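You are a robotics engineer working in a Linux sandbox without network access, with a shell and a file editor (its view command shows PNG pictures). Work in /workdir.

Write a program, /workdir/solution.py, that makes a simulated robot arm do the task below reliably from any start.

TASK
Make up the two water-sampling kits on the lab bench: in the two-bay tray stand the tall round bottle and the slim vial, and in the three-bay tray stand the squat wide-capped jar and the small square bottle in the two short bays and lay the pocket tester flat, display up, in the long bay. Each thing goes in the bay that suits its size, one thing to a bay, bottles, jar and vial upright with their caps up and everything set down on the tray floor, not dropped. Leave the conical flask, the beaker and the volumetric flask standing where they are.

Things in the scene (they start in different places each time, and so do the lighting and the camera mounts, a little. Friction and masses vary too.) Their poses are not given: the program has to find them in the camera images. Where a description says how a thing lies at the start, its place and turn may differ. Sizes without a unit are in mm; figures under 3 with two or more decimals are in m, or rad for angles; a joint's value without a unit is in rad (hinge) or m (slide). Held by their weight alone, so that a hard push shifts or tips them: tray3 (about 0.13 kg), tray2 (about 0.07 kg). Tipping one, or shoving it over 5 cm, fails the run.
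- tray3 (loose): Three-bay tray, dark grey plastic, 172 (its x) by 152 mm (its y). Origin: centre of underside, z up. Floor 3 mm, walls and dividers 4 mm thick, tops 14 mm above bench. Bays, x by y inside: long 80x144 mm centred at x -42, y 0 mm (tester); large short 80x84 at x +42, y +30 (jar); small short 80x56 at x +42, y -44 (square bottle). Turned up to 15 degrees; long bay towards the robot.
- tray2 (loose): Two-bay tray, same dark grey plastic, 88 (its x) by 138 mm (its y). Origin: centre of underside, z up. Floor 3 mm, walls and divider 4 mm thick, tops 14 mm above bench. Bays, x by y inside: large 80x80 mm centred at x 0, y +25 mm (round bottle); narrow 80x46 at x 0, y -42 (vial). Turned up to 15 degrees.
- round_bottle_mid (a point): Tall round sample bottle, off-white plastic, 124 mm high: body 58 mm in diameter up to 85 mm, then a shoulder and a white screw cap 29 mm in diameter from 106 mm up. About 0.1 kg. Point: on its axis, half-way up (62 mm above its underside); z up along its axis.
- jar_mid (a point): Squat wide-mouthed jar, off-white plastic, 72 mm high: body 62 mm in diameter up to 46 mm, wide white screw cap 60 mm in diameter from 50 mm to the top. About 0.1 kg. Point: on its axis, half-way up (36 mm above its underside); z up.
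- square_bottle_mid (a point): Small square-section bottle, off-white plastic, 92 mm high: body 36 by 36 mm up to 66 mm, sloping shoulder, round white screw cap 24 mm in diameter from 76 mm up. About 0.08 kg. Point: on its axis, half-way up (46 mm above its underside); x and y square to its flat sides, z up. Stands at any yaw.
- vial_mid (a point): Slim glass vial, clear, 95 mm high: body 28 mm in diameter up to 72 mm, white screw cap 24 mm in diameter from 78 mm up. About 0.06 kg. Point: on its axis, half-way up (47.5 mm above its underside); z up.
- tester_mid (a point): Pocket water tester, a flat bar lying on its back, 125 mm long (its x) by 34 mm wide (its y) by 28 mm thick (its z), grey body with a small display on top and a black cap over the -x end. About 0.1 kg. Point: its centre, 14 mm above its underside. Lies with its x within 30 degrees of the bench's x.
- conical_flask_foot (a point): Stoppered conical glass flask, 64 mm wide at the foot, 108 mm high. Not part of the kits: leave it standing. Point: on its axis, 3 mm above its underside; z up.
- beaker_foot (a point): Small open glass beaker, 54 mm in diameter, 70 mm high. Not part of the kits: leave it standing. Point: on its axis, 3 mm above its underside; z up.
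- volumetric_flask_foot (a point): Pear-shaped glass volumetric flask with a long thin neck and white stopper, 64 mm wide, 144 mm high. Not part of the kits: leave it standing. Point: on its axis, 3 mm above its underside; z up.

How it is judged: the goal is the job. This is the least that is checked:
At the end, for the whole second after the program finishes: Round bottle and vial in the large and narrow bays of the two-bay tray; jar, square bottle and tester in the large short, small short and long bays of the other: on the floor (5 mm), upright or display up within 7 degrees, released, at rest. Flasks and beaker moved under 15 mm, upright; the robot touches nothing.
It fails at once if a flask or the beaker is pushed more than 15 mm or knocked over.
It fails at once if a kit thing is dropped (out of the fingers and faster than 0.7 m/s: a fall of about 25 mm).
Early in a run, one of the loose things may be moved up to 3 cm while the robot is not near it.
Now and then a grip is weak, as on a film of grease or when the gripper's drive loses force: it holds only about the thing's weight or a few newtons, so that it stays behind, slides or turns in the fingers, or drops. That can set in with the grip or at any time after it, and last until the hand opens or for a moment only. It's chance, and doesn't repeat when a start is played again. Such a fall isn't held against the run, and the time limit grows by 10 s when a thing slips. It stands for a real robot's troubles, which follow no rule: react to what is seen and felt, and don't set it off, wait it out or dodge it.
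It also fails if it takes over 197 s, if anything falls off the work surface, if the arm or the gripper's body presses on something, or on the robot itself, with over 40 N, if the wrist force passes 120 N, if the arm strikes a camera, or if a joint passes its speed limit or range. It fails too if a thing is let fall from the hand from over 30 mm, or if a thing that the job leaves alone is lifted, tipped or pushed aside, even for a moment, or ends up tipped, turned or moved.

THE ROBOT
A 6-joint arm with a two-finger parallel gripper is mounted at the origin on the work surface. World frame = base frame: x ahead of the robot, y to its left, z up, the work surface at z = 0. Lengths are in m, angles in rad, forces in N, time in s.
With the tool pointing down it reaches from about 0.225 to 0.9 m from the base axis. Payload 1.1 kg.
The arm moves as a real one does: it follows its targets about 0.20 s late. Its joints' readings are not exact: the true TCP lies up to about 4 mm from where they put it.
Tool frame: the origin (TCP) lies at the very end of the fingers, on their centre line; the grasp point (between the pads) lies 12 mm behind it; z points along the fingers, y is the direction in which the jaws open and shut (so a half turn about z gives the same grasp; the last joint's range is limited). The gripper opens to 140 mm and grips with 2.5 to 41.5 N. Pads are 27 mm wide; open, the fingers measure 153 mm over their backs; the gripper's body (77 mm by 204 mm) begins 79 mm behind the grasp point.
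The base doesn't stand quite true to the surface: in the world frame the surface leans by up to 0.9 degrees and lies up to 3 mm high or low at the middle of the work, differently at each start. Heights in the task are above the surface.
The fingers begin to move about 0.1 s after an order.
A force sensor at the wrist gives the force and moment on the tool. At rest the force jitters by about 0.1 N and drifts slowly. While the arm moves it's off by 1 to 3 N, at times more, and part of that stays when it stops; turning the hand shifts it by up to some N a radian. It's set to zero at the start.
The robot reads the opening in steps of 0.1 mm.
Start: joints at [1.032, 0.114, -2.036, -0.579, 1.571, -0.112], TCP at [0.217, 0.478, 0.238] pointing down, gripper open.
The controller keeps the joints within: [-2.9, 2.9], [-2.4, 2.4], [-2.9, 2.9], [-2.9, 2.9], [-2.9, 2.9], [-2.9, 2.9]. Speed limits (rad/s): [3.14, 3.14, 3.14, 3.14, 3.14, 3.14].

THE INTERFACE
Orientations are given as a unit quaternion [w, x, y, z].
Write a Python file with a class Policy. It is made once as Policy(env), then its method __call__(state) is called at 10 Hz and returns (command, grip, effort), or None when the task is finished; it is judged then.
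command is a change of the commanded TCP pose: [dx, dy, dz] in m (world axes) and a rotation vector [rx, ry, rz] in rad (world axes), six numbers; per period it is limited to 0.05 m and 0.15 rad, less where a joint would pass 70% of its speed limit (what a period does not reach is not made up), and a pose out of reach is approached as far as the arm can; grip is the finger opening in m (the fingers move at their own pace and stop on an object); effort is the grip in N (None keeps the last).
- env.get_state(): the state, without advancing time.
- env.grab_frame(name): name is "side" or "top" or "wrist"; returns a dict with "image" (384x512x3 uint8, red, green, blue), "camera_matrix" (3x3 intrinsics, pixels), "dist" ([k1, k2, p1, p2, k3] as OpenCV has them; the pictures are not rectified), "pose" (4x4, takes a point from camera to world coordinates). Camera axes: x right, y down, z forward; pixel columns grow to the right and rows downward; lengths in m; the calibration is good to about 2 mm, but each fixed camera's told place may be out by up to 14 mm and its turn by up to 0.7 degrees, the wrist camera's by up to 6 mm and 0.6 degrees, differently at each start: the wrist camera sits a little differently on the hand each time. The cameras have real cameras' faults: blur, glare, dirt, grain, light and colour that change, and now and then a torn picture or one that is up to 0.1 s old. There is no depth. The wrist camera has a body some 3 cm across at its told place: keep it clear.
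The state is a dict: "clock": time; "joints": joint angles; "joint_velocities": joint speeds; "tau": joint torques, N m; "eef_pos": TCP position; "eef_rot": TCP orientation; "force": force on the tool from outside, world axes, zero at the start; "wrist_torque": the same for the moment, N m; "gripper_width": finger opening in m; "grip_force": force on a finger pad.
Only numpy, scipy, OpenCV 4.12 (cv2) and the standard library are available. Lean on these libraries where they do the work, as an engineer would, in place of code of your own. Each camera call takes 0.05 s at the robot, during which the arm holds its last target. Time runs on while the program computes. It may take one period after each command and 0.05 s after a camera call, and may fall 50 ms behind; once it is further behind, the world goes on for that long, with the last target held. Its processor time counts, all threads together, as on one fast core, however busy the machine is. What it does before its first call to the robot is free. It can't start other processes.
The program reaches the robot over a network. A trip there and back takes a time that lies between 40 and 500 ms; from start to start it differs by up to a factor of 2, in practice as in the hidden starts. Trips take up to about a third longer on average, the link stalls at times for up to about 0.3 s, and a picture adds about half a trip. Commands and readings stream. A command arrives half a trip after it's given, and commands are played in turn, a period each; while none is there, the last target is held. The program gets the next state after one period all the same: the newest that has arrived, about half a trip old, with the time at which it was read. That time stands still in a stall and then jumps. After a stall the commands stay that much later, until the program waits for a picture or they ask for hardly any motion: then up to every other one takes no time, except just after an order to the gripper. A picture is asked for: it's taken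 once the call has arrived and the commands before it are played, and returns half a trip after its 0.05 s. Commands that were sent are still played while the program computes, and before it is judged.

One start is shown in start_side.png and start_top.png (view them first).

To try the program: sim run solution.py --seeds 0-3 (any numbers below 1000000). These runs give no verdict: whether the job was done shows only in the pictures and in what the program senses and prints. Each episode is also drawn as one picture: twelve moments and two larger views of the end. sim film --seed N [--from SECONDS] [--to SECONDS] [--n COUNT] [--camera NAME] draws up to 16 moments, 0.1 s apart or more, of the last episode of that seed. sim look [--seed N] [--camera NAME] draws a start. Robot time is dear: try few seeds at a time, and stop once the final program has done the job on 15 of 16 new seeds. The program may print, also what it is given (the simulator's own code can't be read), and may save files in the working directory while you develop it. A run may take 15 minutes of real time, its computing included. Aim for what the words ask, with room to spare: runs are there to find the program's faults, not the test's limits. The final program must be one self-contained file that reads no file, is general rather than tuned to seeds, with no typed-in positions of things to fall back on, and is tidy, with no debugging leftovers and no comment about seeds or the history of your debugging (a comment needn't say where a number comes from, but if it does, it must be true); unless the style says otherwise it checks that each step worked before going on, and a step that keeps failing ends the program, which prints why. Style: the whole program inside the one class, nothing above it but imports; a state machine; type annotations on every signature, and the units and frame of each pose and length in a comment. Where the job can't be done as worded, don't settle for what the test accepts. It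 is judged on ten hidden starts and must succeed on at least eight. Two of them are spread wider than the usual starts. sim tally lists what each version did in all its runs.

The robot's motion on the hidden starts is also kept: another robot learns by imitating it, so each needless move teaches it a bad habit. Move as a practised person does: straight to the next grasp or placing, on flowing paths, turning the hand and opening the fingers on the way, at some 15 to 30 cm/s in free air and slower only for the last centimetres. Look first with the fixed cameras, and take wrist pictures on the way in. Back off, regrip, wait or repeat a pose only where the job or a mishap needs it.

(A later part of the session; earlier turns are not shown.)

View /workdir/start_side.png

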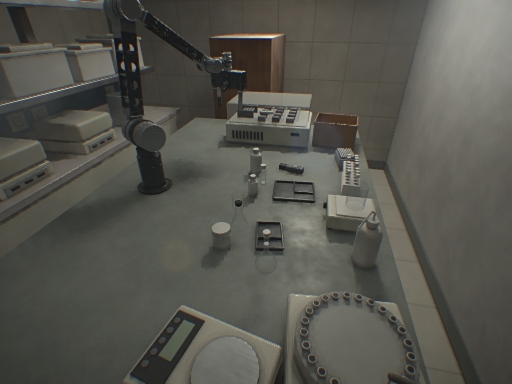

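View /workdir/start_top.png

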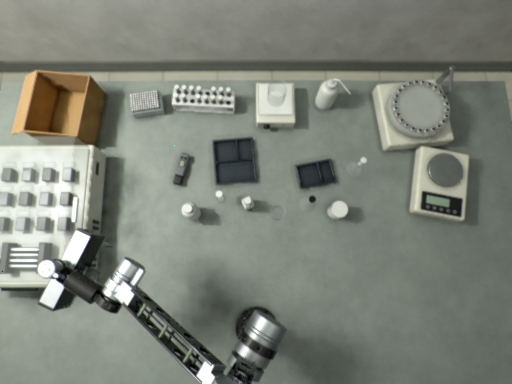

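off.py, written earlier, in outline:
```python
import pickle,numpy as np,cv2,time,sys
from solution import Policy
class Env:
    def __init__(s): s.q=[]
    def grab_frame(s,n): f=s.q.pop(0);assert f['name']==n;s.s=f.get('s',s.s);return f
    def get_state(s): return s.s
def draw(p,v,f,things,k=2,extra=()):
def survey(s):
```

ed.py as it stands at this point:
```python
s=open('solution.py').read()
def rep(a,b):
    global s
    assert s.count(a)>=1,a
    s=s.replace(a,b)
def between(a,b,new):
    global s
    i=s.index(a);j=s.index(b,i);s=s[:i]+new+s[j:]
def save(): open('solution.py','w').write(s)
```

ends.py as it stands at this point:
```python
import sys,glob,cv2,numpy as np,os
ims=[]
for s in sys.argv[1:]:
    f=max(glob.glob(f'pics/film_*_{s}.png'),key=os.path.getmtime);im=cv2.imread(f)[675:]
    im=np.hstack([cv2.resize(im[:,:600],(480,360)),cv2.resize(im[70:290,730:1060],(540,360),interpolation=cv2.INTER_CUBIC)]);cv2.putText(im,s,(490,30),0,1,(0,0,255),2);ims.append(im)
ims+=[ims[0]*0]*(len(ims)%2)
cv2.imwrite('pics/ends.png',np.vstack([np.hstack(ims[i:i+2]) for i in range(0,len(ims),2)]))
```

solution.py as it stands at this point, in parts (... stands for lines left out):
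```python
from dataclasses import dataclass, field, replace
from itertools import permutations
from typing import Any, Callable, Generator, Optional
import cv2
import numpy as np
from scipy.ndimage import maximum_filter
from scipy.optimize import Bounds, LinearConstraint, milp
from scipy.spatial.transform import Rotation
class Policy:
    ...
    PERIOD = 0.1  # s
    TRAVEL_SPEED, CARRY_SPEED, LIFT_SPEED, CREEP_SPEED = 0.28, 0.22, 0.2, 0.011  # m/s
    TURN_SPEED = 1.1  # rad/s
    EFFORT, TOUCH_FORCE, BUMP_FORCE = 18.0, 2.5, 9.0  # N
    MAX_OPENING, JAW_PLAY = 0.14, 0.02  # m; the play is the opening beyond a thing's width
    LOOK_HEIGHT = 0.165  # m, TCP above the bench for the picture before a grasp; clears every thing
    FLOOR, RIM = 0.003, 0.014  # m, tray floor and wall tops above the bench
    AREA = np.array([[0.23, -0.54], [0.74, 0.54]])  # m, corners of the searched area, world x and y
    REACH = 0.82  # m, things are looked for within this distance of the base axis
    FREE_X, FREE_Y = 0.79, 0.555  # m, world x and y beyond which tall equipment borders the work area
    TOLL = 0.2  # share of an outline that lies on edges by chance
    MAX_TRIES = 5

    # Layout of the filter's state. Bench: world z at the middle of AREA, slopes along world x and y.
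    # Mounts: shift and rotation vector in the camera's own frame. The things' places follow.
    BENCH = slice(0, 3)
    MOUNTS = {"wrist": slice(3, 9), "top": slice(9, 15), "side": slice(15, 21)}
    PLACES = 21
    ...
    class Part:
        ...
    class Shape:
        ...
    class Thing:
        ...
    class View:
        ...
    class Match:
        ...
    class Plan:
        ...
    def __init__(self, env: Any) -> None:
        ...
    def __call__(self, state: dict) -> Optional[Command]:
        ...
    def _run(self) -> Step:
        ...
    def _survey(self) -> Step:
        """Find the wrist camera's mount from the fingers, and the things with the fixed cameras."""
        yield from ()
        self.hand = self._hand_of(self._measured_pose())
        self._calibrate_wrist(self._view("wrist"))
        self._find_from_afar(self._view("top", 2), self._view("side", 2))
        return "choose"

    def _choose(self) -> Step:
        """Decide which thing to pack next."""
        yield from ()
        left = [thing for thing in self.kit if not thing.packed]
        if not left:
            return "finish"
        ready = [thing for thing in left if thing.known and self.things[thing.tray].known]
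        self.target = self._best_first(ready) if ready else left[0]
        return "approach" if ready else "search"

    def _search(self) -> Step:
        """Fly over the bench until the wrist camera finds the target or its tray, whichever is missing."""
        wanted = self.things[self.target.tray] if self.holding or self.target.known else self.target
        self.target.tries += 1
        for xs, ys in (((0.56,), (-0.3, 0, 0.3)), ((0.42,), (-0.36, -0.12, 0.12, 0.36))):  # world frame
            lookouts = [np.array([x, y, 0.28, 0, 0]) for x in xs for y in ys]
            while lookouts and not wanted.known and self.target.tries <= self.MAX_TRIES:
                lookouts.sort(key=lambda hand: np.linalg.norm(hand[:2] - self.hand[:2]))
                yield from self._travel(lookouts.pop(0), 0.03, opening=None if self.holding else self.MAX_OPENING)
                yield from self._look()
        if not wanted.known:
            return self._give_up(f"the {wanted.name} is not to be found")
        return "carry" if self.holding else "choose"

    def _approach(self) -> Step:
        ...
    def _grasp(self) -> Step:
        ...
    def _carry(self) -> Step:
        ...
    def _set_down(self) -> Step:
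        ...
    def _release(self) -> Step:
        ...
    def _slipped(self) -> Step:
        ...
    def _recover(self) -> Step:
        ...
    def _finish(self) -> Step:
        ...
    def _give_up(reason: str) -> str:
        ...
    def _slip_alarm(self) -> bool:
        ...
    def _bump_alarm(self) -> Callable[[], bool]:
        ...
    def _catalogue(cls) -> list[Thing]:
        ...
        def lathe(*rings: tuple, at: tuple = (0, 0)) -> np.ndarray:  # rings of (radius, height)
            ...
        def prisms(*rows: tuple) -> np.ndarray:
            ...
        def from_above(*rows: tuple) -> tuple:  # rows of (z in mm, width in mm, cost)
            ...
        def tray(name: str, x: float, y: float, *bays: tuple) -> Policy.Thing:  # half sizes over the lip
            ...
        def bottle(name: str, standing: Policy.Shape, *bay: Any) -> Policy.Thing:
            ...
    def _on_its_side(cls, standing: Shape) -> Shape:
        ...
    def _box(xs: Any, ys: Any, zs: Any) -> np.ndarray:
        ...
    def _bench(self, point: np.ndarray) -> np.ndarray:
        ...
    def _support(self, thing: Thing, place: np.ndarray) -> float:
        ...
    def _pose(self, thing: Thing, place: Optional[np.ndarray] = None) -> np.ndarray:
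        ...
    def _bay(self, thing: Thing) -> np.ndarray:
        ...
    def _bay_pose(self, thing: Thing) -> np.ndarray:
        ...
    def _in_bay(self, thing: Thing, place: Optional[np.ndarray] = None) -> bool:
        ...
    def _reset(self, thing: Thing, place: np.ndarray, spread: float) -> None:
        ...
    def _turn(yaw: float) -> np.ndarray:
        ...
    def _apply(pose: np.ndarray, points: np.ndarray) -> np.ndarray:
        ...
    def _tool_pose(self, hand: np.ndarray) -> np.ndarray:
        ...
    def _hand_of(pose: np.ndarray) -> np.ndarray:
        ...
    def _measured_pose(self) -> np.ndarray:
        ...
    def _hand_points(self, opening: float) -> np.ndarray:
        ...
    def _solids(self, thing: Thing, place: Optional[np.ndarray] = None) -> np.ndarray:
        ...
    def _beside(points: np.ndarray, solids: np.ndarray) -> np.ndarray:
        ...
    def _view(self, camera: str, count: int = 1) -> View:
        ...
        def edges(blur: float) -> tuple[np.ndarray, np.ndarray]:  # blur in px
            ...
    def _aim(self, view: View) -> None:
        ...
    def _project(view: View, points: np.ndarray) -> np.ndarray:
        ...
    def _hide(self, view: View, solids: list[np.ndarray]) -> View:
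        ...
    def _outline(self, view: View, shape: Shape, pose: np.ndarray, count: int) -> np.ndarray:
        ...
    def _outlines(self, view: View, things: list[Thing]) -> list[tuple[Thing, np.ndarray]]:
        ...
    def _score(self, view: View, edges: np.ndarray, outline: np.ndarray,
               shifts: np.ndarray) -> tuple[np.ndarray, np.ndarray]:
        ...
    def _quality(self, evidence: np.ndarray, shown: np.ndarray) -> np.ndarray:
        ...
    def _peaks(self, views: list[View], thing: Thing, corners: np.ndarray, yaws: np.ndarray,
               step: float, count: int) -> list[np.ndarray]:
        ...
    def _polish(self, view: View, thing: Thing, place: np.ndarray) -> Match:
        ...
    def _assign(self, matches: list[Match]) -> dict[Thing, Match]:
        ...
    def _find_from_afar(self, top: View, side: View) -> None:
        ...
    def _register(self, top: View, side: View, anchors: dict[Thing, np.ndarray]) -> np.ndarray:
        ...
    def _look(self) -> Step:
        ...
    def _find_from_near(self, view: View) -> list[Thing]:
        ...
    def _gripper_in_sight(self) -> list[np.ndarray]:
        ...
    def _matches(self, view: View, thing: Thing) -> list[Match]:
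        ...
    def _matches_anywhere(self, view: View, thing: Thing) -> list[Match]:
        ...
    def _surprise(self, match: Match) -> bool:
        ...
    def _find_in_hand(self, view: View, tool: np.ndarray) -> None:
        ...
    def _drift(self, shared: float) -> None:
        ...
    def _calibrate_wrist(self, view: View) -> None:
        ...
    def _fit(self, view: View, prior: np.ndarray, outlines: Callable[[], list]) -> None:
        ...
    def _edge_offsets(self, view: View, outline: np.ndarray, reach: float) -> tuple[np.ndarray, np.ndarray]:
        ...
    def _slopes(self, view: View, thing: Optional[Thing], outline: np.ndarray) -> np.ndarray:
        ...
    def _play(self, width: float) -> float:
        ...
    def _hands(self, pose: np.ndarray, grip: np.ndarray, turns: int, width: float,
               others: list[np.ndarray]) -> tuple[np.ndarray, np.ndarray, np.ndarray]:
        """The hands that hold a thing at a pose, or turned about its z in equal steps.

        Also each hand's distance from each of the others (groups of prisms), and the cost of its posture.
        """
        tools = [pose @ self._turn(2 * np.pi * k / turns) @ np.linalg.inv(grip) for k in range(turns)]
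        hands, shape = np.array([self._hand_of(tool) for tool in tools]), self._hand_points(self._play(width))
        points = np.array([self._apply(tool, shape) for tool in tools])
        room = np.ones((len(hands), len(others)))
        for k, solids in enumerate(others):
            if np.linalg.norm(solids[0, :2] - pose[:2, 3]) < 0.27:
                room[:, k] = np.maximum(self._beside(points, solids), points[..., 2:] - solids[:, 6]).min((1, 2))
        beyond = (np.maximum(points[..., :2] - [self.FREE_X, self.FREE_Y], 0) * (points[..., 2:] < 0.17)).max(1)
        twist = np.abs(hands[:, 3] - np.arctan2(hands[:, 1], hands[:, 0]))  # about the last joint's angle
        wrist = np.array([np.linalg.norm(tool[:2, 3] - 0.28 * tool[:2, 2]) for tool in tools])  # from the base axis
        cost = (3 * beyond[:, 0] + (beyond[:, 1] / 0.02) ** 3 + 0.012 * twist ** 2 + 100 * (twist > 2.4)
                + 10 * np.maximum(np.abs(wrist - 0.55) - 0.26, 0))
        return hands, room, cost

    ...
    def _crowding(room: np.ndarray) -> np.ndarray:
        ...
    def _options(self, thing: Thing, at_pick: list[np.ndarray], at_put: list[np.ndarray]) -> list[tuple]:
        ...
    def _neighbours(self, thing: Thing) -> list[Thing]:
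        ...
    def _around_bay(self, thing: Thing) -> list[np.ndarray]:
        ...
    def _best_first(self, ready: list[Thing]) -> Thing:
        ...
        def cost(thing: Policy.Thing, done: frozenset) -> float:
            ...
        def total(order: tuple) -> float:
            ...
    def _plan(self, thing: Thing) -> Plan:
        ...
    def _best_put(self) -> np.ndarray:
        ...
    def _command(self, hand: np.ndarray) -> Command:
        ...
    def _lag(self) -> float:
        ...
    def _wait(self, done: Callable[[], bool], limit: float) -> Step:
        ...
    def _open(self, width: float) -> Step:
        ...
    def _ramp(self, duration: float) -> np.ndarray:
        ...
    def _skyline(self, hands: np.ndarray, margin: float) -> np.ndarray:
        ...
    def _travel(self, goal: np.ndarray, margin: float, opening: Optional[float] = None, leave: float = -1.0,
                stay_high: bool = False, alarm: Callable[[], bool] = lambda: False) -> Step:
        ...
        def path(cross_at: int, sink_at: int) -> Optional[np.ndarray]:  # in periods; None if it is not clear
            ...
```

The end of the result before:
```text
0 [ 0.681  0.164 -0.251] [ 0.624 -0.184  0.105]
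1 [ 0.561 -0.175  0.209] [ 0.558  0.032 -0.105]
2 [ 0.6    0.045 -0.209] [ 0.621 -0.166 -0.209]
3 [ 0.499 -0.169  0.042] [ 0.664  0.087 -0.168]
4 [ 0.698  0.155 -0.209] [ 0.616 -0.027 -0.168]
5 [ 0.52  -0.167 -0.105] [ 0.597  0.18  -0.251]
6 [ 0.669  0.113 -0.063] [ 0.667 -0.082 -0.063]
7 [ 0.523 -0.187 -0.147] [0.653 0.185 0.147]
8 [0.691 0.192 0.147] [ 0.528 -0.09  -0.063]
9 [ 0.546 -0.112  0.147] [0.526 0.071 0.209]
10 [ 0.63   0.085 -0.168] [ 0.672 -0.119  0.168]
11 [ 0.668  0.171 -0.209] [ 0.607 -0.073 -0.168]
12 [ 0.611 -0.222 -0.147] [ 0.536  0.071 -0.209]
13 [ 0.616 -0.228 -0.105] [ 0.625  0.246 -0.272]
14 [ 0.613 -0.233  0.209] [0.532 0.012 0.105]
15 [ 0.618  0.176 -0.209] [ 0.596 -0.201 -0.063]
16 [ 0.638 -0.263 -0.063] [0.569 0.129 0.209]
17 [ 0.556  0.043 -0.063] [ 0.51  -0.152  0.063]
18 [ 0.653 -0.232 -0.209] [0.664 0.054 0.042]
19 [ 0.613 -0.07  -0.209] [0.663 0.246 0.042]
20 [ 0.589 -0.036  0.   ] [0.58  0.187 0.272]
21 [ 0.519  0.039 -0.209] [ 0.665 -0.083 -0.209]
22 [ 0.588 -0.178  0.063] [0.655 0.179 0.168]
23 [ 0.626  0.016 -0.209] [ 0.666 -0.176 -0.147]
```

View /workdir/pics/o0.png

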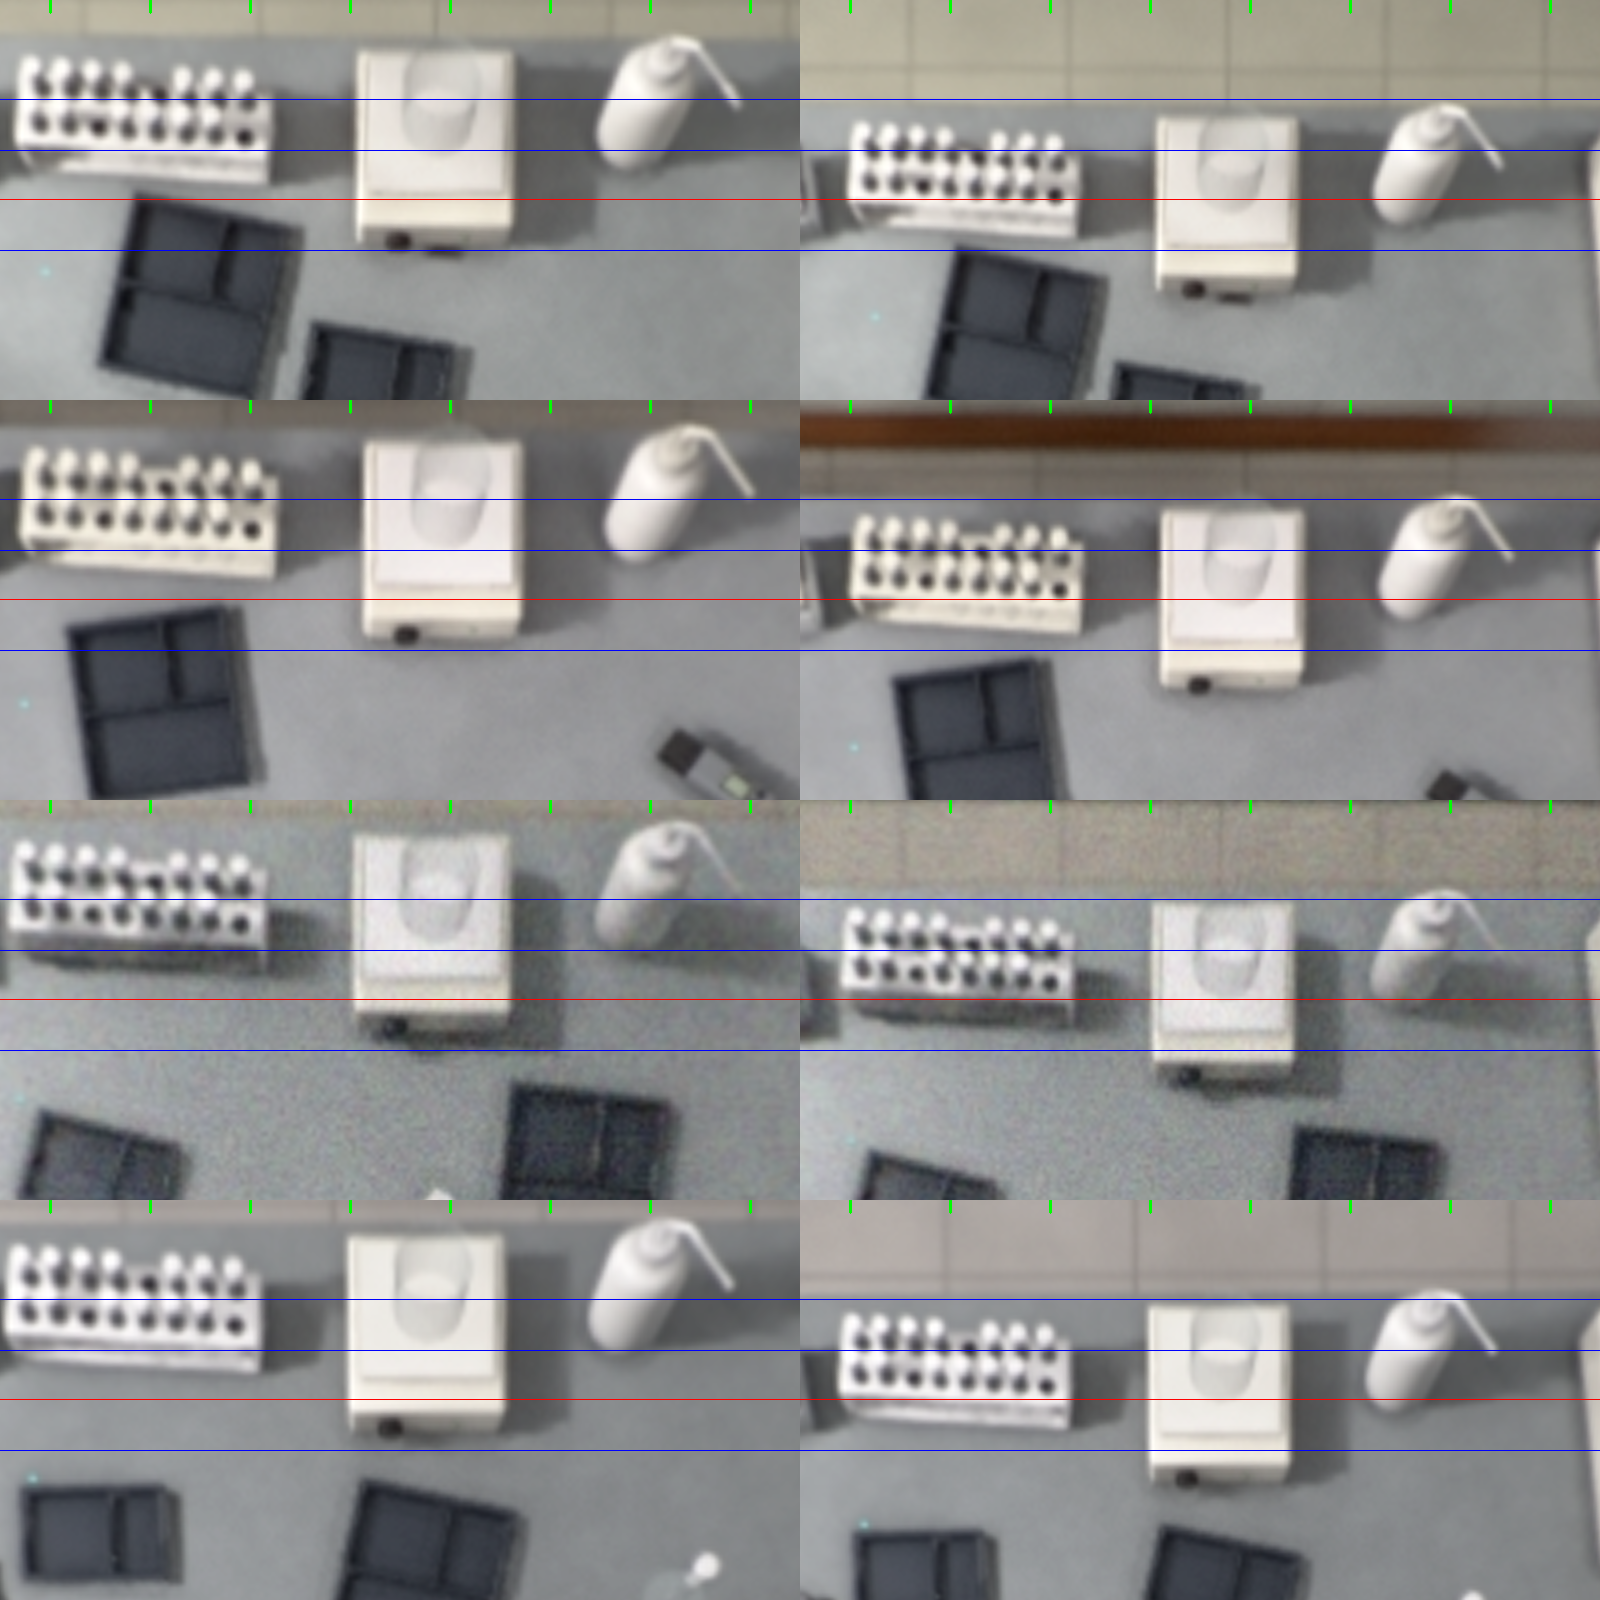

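```bash
cd /workdir && cat > far.py <<'E'
from off import *
p,e,*_=survey(16)
wash=np.array([[.868,-.277,0,0,0,.034,.145],[.868,-.277,0,0,0,.015,.19],[.845,-.085,0,0,0,.036,.131]])
m0=p.mean.copy()
for name,spots in (('three-bay tray',[(.66,-.26),(.69,-.27),(.72,-.27),(.72,-.33),(.66,-.12)]),('two-bay tray',[(.70,-.1),(.73,-.27)])):
  for x,y in spots:
    out=[]
    for yaw in(-.26,0,.26):
        p.mean[:]=m0
        for t in p.kit: t.packed=False
        if name[1]=='w': p.mean[p.things['three-bay tray'].slot]=[.6,.16,0]
        p.mean[p.things[name].slot]=[x,y,yaw];worst=(9,);cl=9
        while (left:=[t for t in p.kit if not t.packed]):
            t=p._best_first(left);pl=p._plan(t);p.hand=pl.put;t.packed=True;p.mean[t.slot]=p._bay(t)
            w=p._apply(p._tool_pose(pl.put),p._hand_points(p._play(pl.width)))
            d=np.maximum(p._beside(w,wash),w[:,2:]-wash[:,6]).min();worst=min(worst,(d,t.name[:4],pl.put[3]));cl=min(cl,pl.clearance)
        out.append('%4.0f %s yaw %5.2f clr %2.0f'%(worst[0]*1e3,*worst[1:],cl*1e3))
    print(name,x,y,' | '.join(out))
E
OMP_NUM_THREADS=1 python3 far.py
```

```text
three-bay tray 0.66 -0.26   38 jar yaw -0.26 clr 21 |   30 squa yaw -1.57 clr 16 |   46 squa yaw  0.26 clr 18
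three-bay tray 0.69 -0.27   20 squa yaw -1.83 clr 16 |    0 squa yaw -1.57 clr 16 |   -8 squa yaw -1.31 clr 16
three-bay tray 0.72 -0.27    3 squa yaw -1.83 clr 16 |  -14 squa yaw -1.57 clr 16 |  -15 squa yaw -1.31 clr 16
three-bay tray 0.72 -0.33   -7 jar yaw  0.00 clr 16 |   -2 jar yaw  0.00 clr 15 |    3 jar yaw -0.00 clr 14
three-bay tray 0.66 -0.12   36 jar yaw -0.52 clr 16 |   22 squa yaw -1.57 clr 16 |   36 jar yaw -0.79 clr 18
two-bay tray 0.7 -0.1   21 vial yaw -0.78 clr 14 |   35 roun yaw -0.79 clr 14 |   41 vial yaw -0.26 clr 14
two-bay tray 0.73 -0.27   26 roun yaw  0.53 clr 14 |    2 vial yaw -1.57 clr 14 |   15 vial yaw -0.00 clr 14
```

```bash
cd /workdir && python3 - <<'E'
from ed import *
rep("""    FREE_X, FREE_Y = 0.79, 0.555  # m, world x and y beyond which tall equipment borders the work area
""","""    FREE_X = 0.79  # m, world x beyond which equipment borders the work area
    TALL_X, TALL_Y = 0.815, 0.555  # m, world x (where y < 0) and y beyond which it is tall enough to meet the hand
""")
rep("""        beyond = (np.maximum(points[..., :2] - [self.FREE_X, self.FREE_Y], 0) * (points[..., 2:] < 0.17)).max(1)
""","""        xs, ys = (points[..., axis] * (points[..., 2] < 0.17) for axis in (0, 1))  # of the hand's low points
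        into_tall = np.maximum(xs * (ys < 0) - self.TALL_X, ys - self.TALL_Y).max(1).clip(0)
""")
rep("""        cost = (3 * beyond[:, 0] + (beyond[:, 1] / 0.02) ** 3 + 0.012 * twist ** 2 + 100 * (twist > 2.4)
                + 10 * np.maximum(np.abs(wrist - 0.55) - 0.26, 0))
""","""        cost = (3 * (xs.max(1) - self.FREE_X).clip(0) + (into_tall / 0.016) ** 3
                + 0.012 * twist ** 2 + 100 * (twist > 2.4) + 10 * (np.abs(wrist - 0.55) - 0.26).clip(0))
""")
rep("""        \"\"\"Find the wrist camera's mount from the fingers, and the things with the fixed cameras.\"\"\"
        yield from ()
""","""        \"\"\"Find the wrist camera's mount from the fingers, and the things with the fixed cameras.\"\"\"
        yield from ()  # a state without motion
""")
rep("""        \"\"\"Decide which thing to pack next.\"\"\"
        yield from ()
""","""        \"\"\"Decide which thing to pack next.\"\"\"
        yield from ()  # a state without motion
""")
rep("""        for xs, ys in (((0.56,), (-0.3, 0, 0.3)), ((0.42,), (-0.36, -0.12, 0.12, 0.36))):  # world frame
            lookouts = [np.array([x, y, 0.28, 0, 0]) for x in xs for y in ys]
""","""        for x, ys in ((0.56, (-0.3, 0, 0.3)), (0.42, (-0.36, -0.12, 0.12, 0.36))):  # m, world frame
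            lookouts = [np.array([x, y, 0.28, 0, 0]) for y in ys]  # hands whose pictures cover the area
""")
save()
E
OMP_NUM_THREADS=1 python3 far.py; awk 'length>120{print FILENAME": "FNR": "length}' solution.py; python3 - <<'E'
import ast
t=ast.parse(open('/workdir/solution.py').read())
print([type(n).__name__ for n in t.body])
for n in ast.walk(t):
    if isinstance(n,ast.FunctionDef):
        a=[x for x in n.args.args+n.args.kwonlyargs+([n.args.vararg] if n.args.vararg else []) if x.arg not in('self','cls') and not x.annotation]
        if a or n.returns is None: print('missing',n.name)
src=open('/workdir/solution.py').read()
import re
for n in set(re.findall(r'def (_\w+)',src))|set(re.findall(r'\b([A-Z_]{3,})\b',src)):
    if len(re.findall(r'\b'+n+r'\b',src))<2: print('once',n)
E
python3 -m pyflakes solution.py 2>&1 | head
```

```text
three-bay tray 0.66 -0.26   38 jar yaw -0.26 clr 21 |   30 squa yaw -1.57 clr 16 |   46 squa yaw  0.26 clr 18
three-bay tray 0.69 -0.27   22 jar yaw  0.00 clr 16 |   19 squa yaw -1.57 clr 16 |   16 squa yaw  0.26 clr 13
three-bay tray 0.72 -0.27    4 jar yaw  0.00 clr 16 |  -11 squa yaw -1.57 clr 16 |   27 squa yaw  0.26 clr 14
three-bay tray 0.72 -0.33   -7 jar yaw  0.00 clr 16 |   -2 jar yaw  0.00 clr 15 |    3 jar yaw -0.00 clr 14
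three-bay tray 0.66 -0.12   36 jar yaw -0.52 clr 16 |   22 squa yaw -1.57 clr 16 |   36 jar yaw -0.79 clr 18
two-bay tray 0.7 -0.1   21 vial yaw -0.78 clr 14 |   35 roun yaw -0.79 clr 14 |   41 vial yaw -0.26 clr 14
two-bay tray 0.73 -0.27   26 roun yaw  0.53 clr 14 |   20 vial yaw -1.05 clr 14 |   15 vial yaw -0.00 clr 14
['ImportFrom', 'ImportFrom', 'ImportFrom', 'Import', 'Import', 'ImportFrom', 'ImportFrom', 'ImportFrom', 'ClassDef']
once BORDER_REPLICATE
once __call__
once __init__
```

```bash
cd /workdir && sed -i 's/(points\[..., 2\] < 0.17)/(points[..., 2] < 0.18)/' solution.py && OMP_NUM_THREADS=1 python3 far.py | head -4; sim run solution.py --seeds 100-103; python3 ends.py 100 101 102 103; sim tally | tail -1
```

View /workdir/pics/ends.png

```text
three-bay tray 0.66 -0.26   38 jar yaw -0.26 clr 21 |   30 squa yaw -1.57 clr 16 |   46 squa yaw  0.26 clr 18
three-bay tray 0.69 -0.27   22 jar yaw  0.00 clr 14 |   34 jar yaw  0.00 clr 14 |   16 squa yaw  0.26 clr 13
three-bay tray 0.72 -0.27    4 jar yaw  0.00 clr 14 |   16 jar yaw  0.00 clr 14 |   27 squa yaw  0.26 clr 14
three-bay tray 0.72 -0.33   -7 jar yaw  0.00 clr 14 |   -2 jar yaw  0.00 clr 14 |    3 jar yaw -0.00 clr 14
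seed 100: ran (52.93 s, 3.8 s of it while the program computed)
  peaks (forces smoothed over 0.04 s; joint_speed as a share of its limit): {'wrist_N': 14.73, 'joint_speed': 0.29}
  printed:
    Both kits are made up.
seed 101: ran (49.66 s, 4.17 s of it while the program computed)
  peaks (forces smoothed over 0.04 s; joint_speed as a share of its limit): {'wrist_N': 13.91, 'joint_speed': 0.41}
  printed:
    Both kits are made up.
seed 102: ran (53.8 s, 4.11 s of it while the program computed)
  peaks (forces smoothed over 0.04 s; joint_speed as a share of its limit): {'wrist_N': 12.4, 'joint_speed': 0.36}
  printed:
    Both kits are made up.
seed 103: ran (51.59 s, 3.93 s of it while the program computed)
  peaks (forces smoothed over 0.04 s; joint_speed as a share of its limit): {'wrist_N': 12.78, 'joint_speed': 0.43}
  printed:
    Both kits are made up.
seed 100 drawn, picture: /workdir/pics/film_57_100.png
seed 101 drawn, picture: /workdir/pics/film_57_101.png
seed 102 drawn, picture: /workdir/pics/film_57_102.png
seed 103 drawn, picture: /workdir/pics/film_57_103.png
4 run
version 11, solution.py as it stands: 4 runs, on seeds 100-103; peak wrist force 15 N, highest fall 0 mm, largest shift of a thing to be left alone 0 mm
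```

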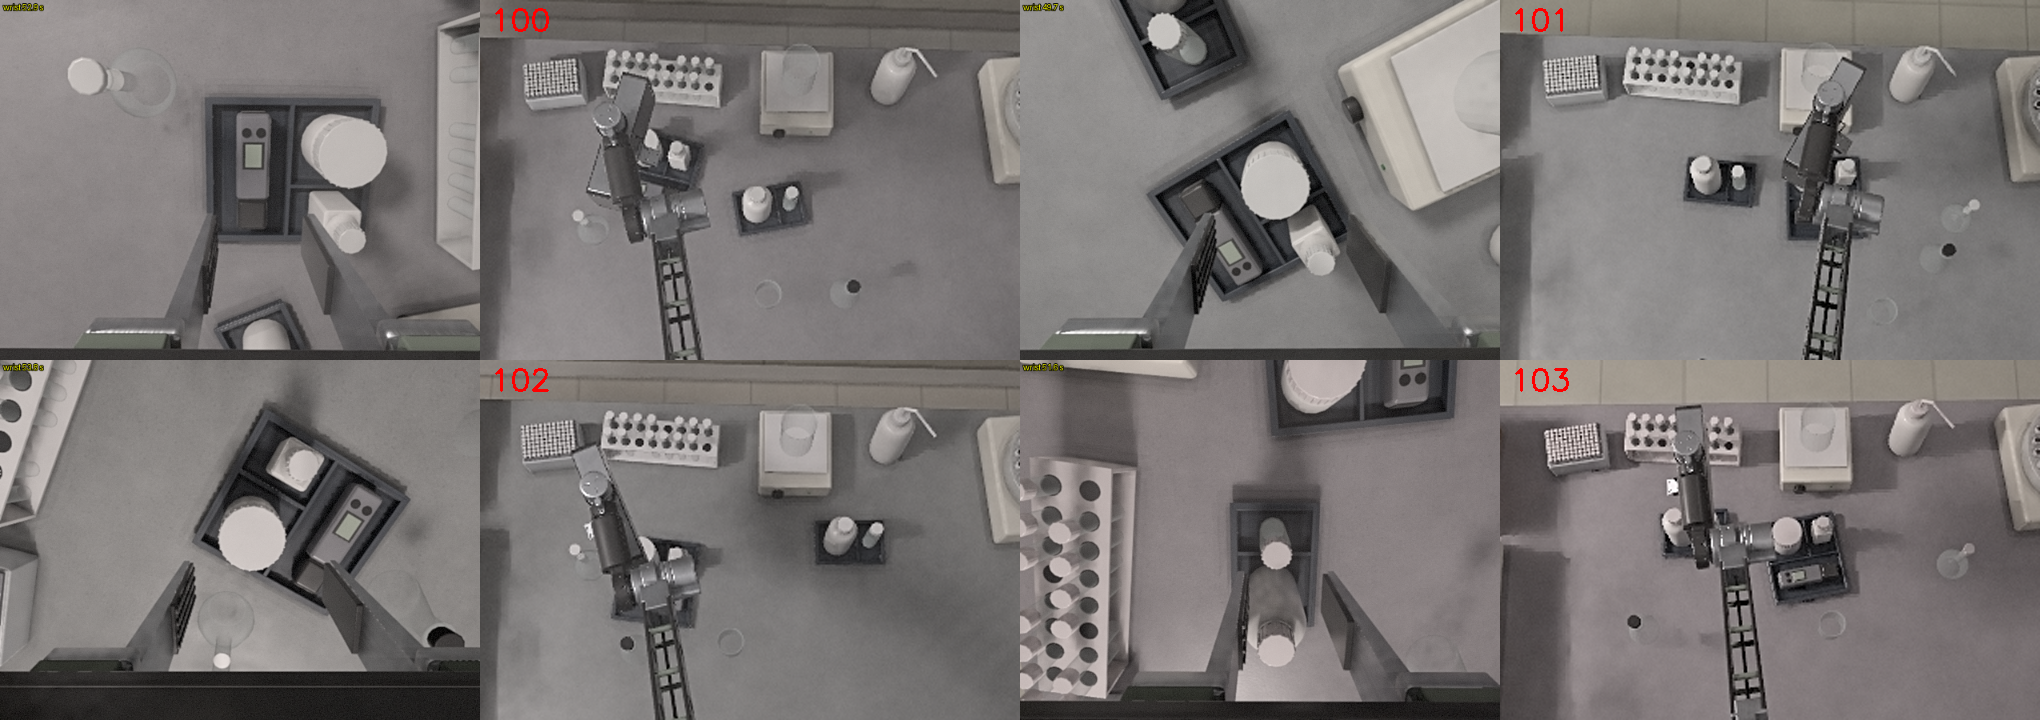

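```bash
cd /workdir && sim run solution.py --seeds 104-107; python3 ends.py 104 105 106 107; sim tally | tail -1
```

View /workdir/pics/ends.png

```text
seed 104: ran (54.48 s, 3.93 s of it while the program computed)
  peaks (forces smoothed over 0.04 s; joint_speed as a share of its limit): {'wrist_N': 14.58, 'joint_speed': 0.34}
  printed:
    Both kits are made up.
seed 105: ran (49.08 s, 3.98 s of it while the program computed)
  peaks (forces smoothed over 0.04 s; joint_speed as a share of its limit): {'wrist_N': 17.16, 'joint_speed': 0.45}
  printed:
    Both kits are made up.
seed 106: ran (55.98 s, 4.64 s of it while the program computed)
  peaks (forces smoothed over 0.04 s; joint_speed as a share of its limit): {'wrist_N': 18.41, 'joint_speed': 0.4}
  printed:
    The round bottle slipped out of the fingers.
    Both kits are made up.
seed 107: ran (50.79 s, 4.06 s of it while the program computed)
  peaks (forces smoothed over 0.04 s; joint_speed as a share of its limit): {'wrist_N': 12.15, 'joint_speed': 0.3}
  printed:
    Both kits are made up.
seed 104 drawn, picture: /workdir/pics/film_61_104.png
seed 105 drawn, picture: /workdir/pics/film_61_105.png
seed 106 drawn, picture: /workdir/pics/film_61_106.png
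seed 107 drawn, picture: /workdir/pics/film_61_107.png
4 run
version 11, solution.py as it stands: 8 runs, on seeds 100-107; peak wrist force 18 N, highest fall 0 mm, largest shift of a thing to be left alone 0 mm
```

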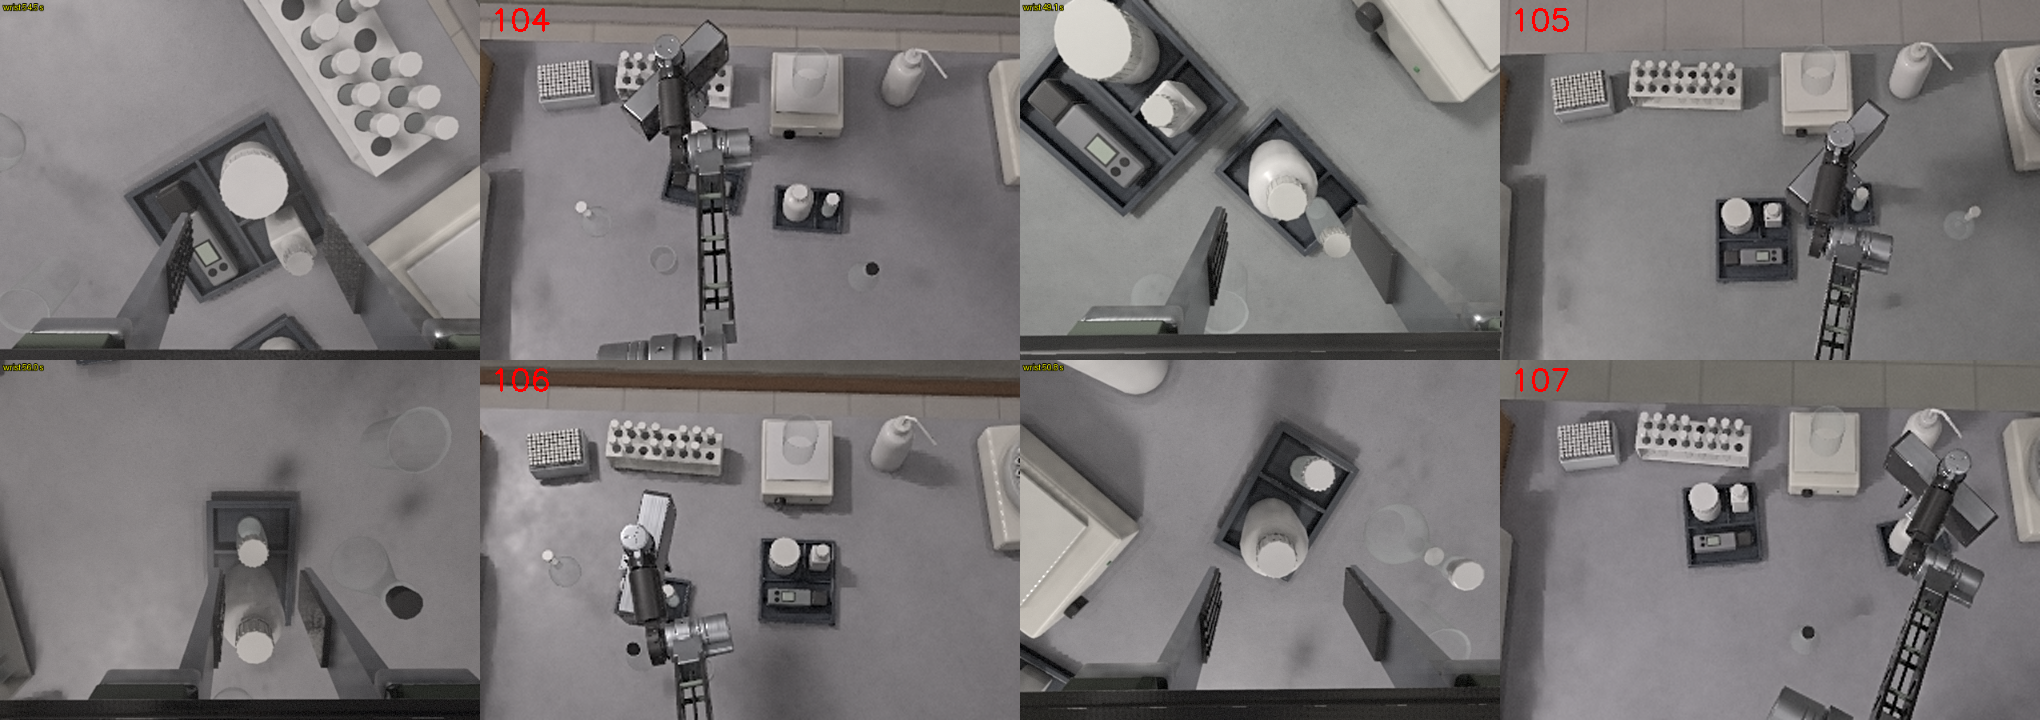

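```bash
cd /workdir && sim film --seed 106 --from 3 --to 48 --n 16 --camera wrist; sim run solution.py --seeds 108-111; python3 ends.py 108 109 110 111; sim tally | tail -1
```

View /workdir/pics/ends.png

```text
picture: /workdir/pics/part_1_106.png
seed 108: ran (50.2 s, 4.03 s of it while the program computed)
  peaks (forces smoothed over 0.04 s; joint_speed as a share of its limit): {'wrist_N': 14.15, 'joint_speed': 0.42}
  printed:
    Both kits are made up.
seed 109: ran (51.37 s, 4.12 s of it while the program computed)
  peaks (forces smoothed over 0.04 s; joint_speed as a share of its limit): {'wrist_N': 11.6, 'joint_speed': 0.4}
  printed:
    Both kits are made up.
seed 110: ran (49.94 s, 4.2 s of it while the program computed)
  peaks (forces smoothed over 0.04 s; joint_speed as a share of its limit): {'wrist_N': 13.94, 'joint_speed': 0.46}
  printed:
    Both kits are made up.
seed 111: ran (48.66 s, 4.22 s of it while the program computed)
  peaks (forces smoothed over 0.04 s; joint_speed as a share of its limit): {'wrist_N': 17.15, 'joint_speed': 0.44}
  printed:
    Both kits are made up.
seed 108 drawn, picture: /workdir/pics/film_65_108.png
seed 109 drawn, picture: /workdir/pics/film_65_109.png
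seed 110 drawn, picture: /workdir/pics/film_65_110.png
seed 111 drawn, picture: /workdir/pics/film_65_111.png
4 run
version 11, solution.py as it stands: 12 runs, on seeds 100-111; peak wrist force 18 N, highest fall 0 mm, largest shift of a thing to be left alone 0 mm
```

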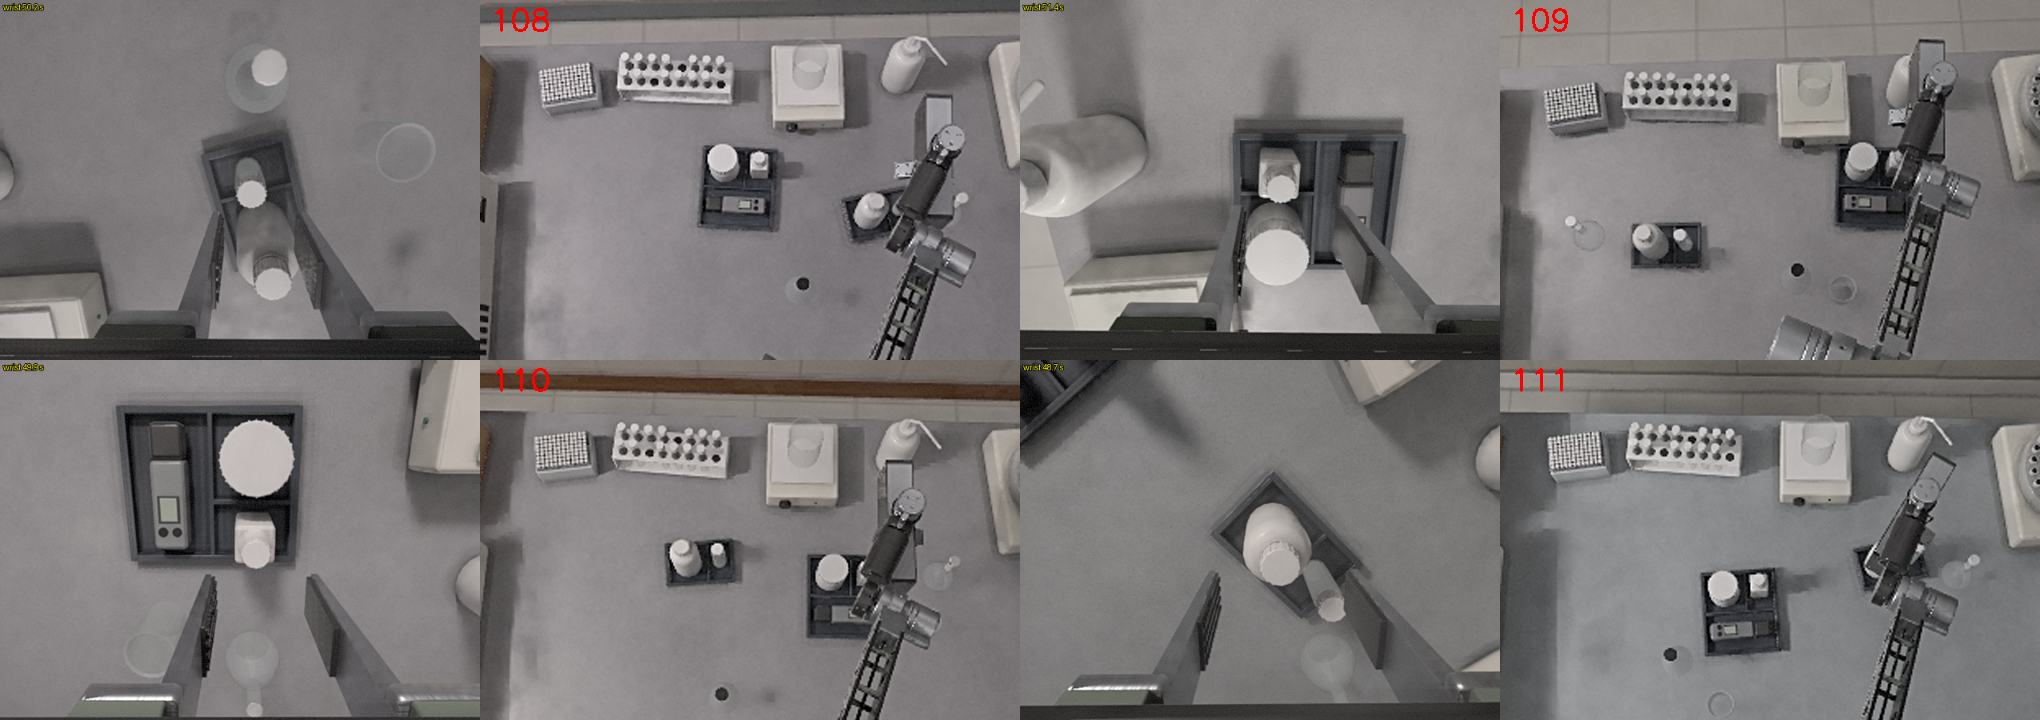

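```bash
cd /workdir && sim run solution.py --seeds 112-115; python3 ends.py 112 113 114 115; sim tally
```

View /workdir/pics/ends.png

View /workdir/pics/part_1_106.png

```text
seed 112: ran (50.08 s, 3.73 s of it while the program computed)
  peaks (forces smoothed over 0.04 s; joint_speed as a share of its limit): {'wrist_N': 14.05, 'joint_speed': 0.31}
  printed:
    Both kits are made up.
seed 113: ran (46.58 s, 4.22 s of it while the program computed)
  peaks (forces smoothed over 0.04 s; joint_speed as a share of its limit): {'wrist_N': 16.01, 'joint_speed': 0.39}
  printed:
    Both kits are made up.
seed 114: ran (53.14 s, 4.46 s of it while the program computed)
  peaks (forces smoothed over 0.04 s; joint_speed as a share of its limit): {'wrist_N': 16.19, 'joint_speed': 0.35}
  printed:
    Both kits are made up.
seed 115: ran (54.44 s, 4.42 s of it while the program computed)
  peaks (forces smoothed over 0.04 s; joint_speed as a share of its limit): {'wrist_N': 19.52, 'joint_speed': 0.31}
  printed:
    Both kits are made up.
seed 112 drawn, picture: /workdir/pics/film_69_112.png
seed 113 drawn, picture: /workdir/pics/film_69_113.png
seed 114 drawn, picture: /workdir/pics/film_69_114.png
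seed 115 drawn, picture: /workdir/pics/film_69_115.png
4 run
version 1, cap.py: 24 runs, on seeds 0-23; peak wrist force 0 N, highest fall 0 mm, largest shift of a thing to be left alone 0 mm
version 2, cap2.py: 12 runs, on seeds 0-2,4,6,9,11,13-14,18,21,23; peak wrist force 1 N, highest fall 0 mm, largest shift of a thing to be left alone 0 mm
version 3, dev.py: 2 runs, on seeds 1-2; peak wrist force 17 N, highest fall 0 mm, largest shift of a thing to be left alone 0 mm
version 4, dev.py: 6 runs, on seeds 3-8; peak wrist force 18 N, highest fall 0 mm, largest shift of a thing to be left alone 2 mm
version 5, dev.py: 4 runs, on seeds 9-12; peak wrist force 18 N, highest fall 0 mm, largest shift of a thing to be left alone 0 mm
version 6, mishap.py: 1 runs, on seeds 13; peak wrist force 13 N, highest fall 1 mm, largest shift of a thing to be left alone 0 mm
version 7, mishap.py: 1 runs, on seeds 18; peak wrist force 26 N, highest fall 0 mm, largest shift of a thing to be left alone 0 mm
version 8, mishap.py: 1 runs, on seeds 14; peak wrist force 21 N, highest fall 0 mm, largest shift of a thing to be left alone 0 mm
version 9, mishap.py: 1 runs, on seeds 22; peak wrist force 11 N, highest fall 0 mm, largest shift of a thing to be left alone 0 mm
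version 10, mishap.py: 1 runs, on seeds 23; peak wrist force 17 N, highest fall 0 mm, largest shift of a thing to be left alone 0 mm
version 11, solution.py as it stands: 16 runs, on seeds 100-115; peak wrist force 20 N, highest fall 0 mm, largest shift of a thing to be left alone 0 mm
```

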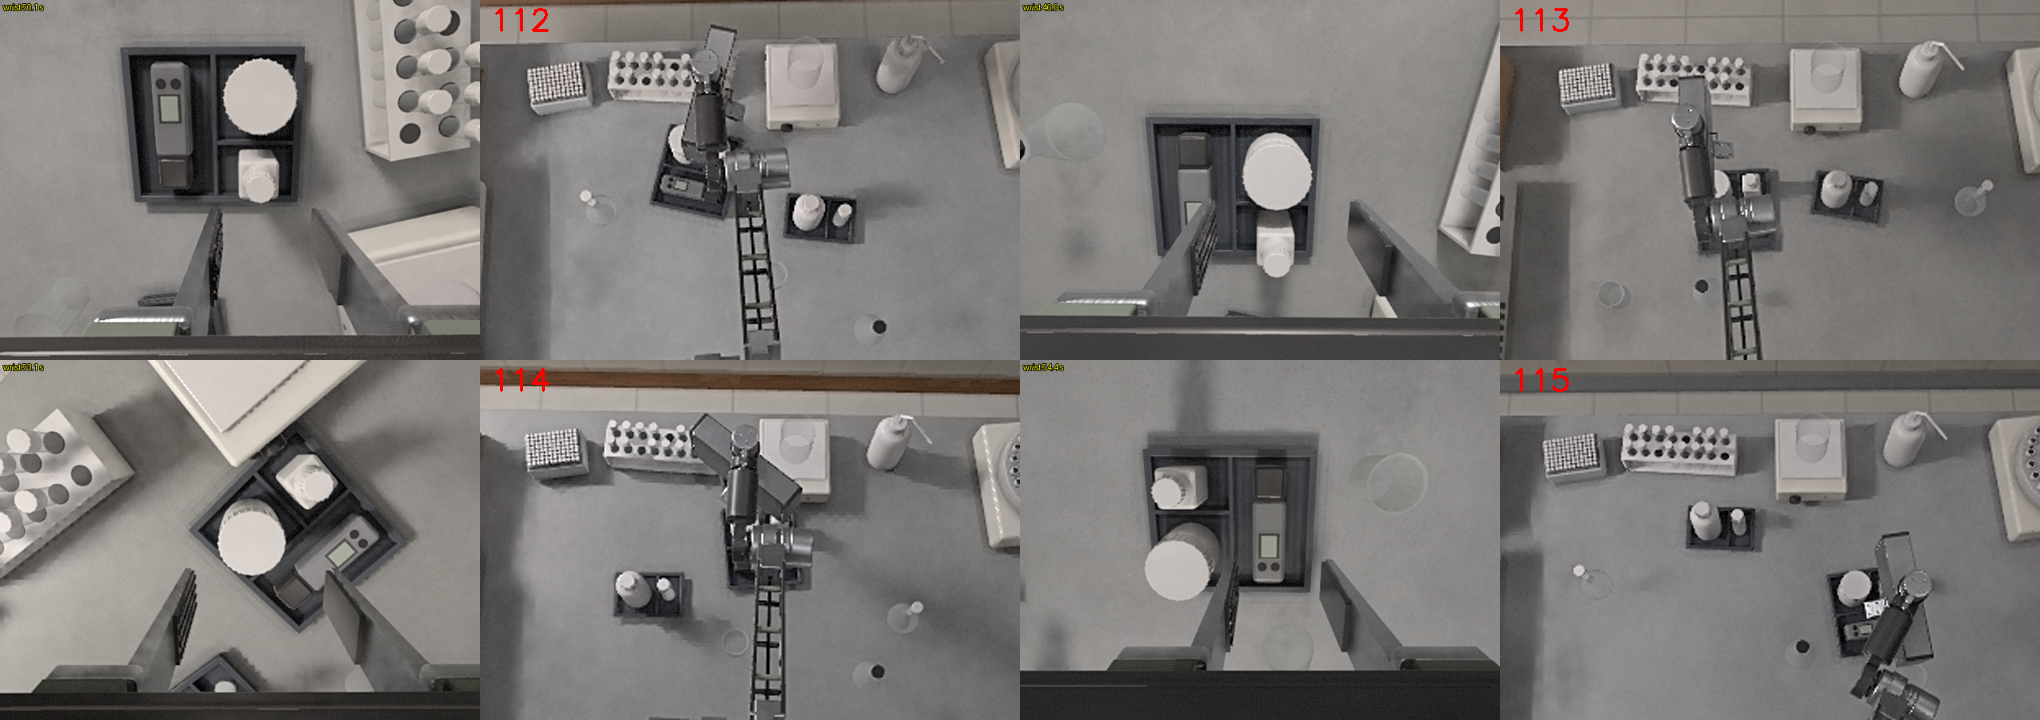

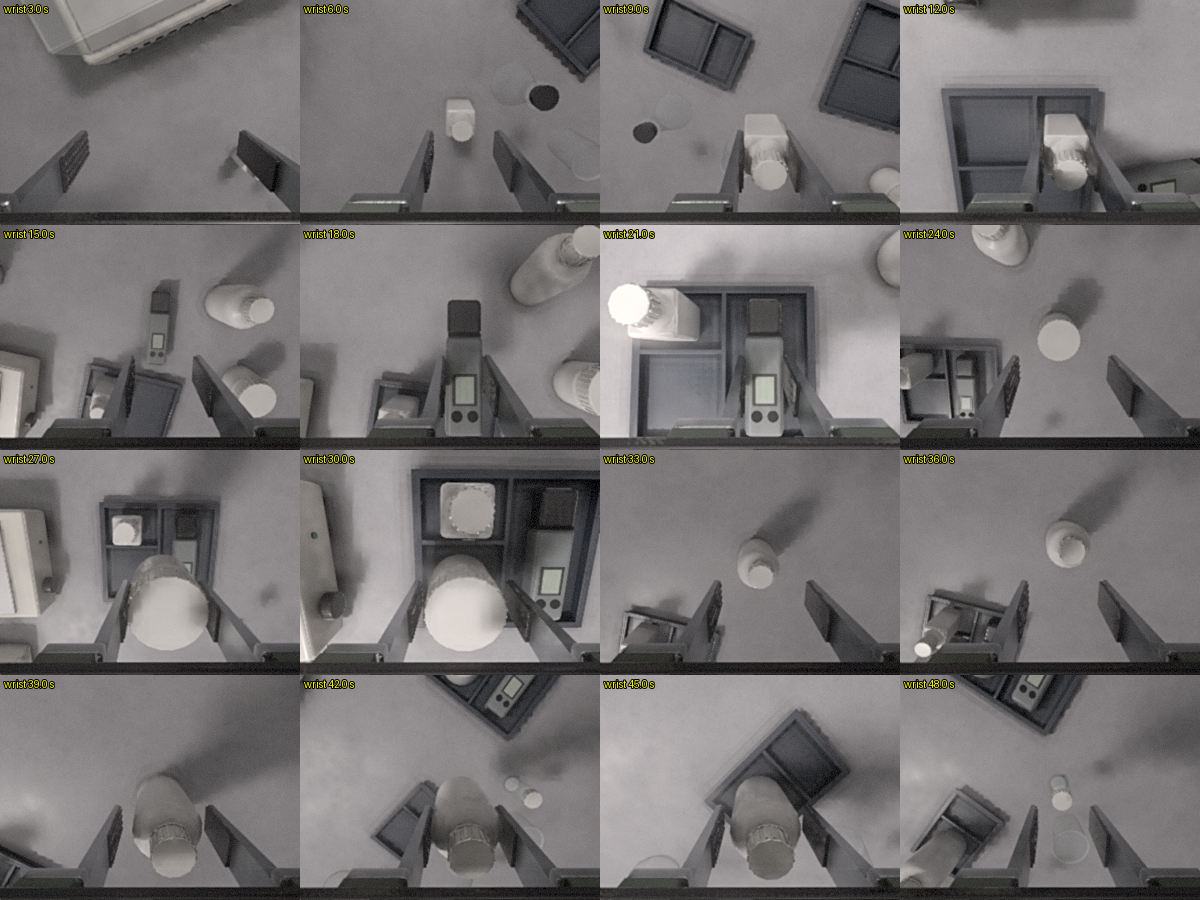

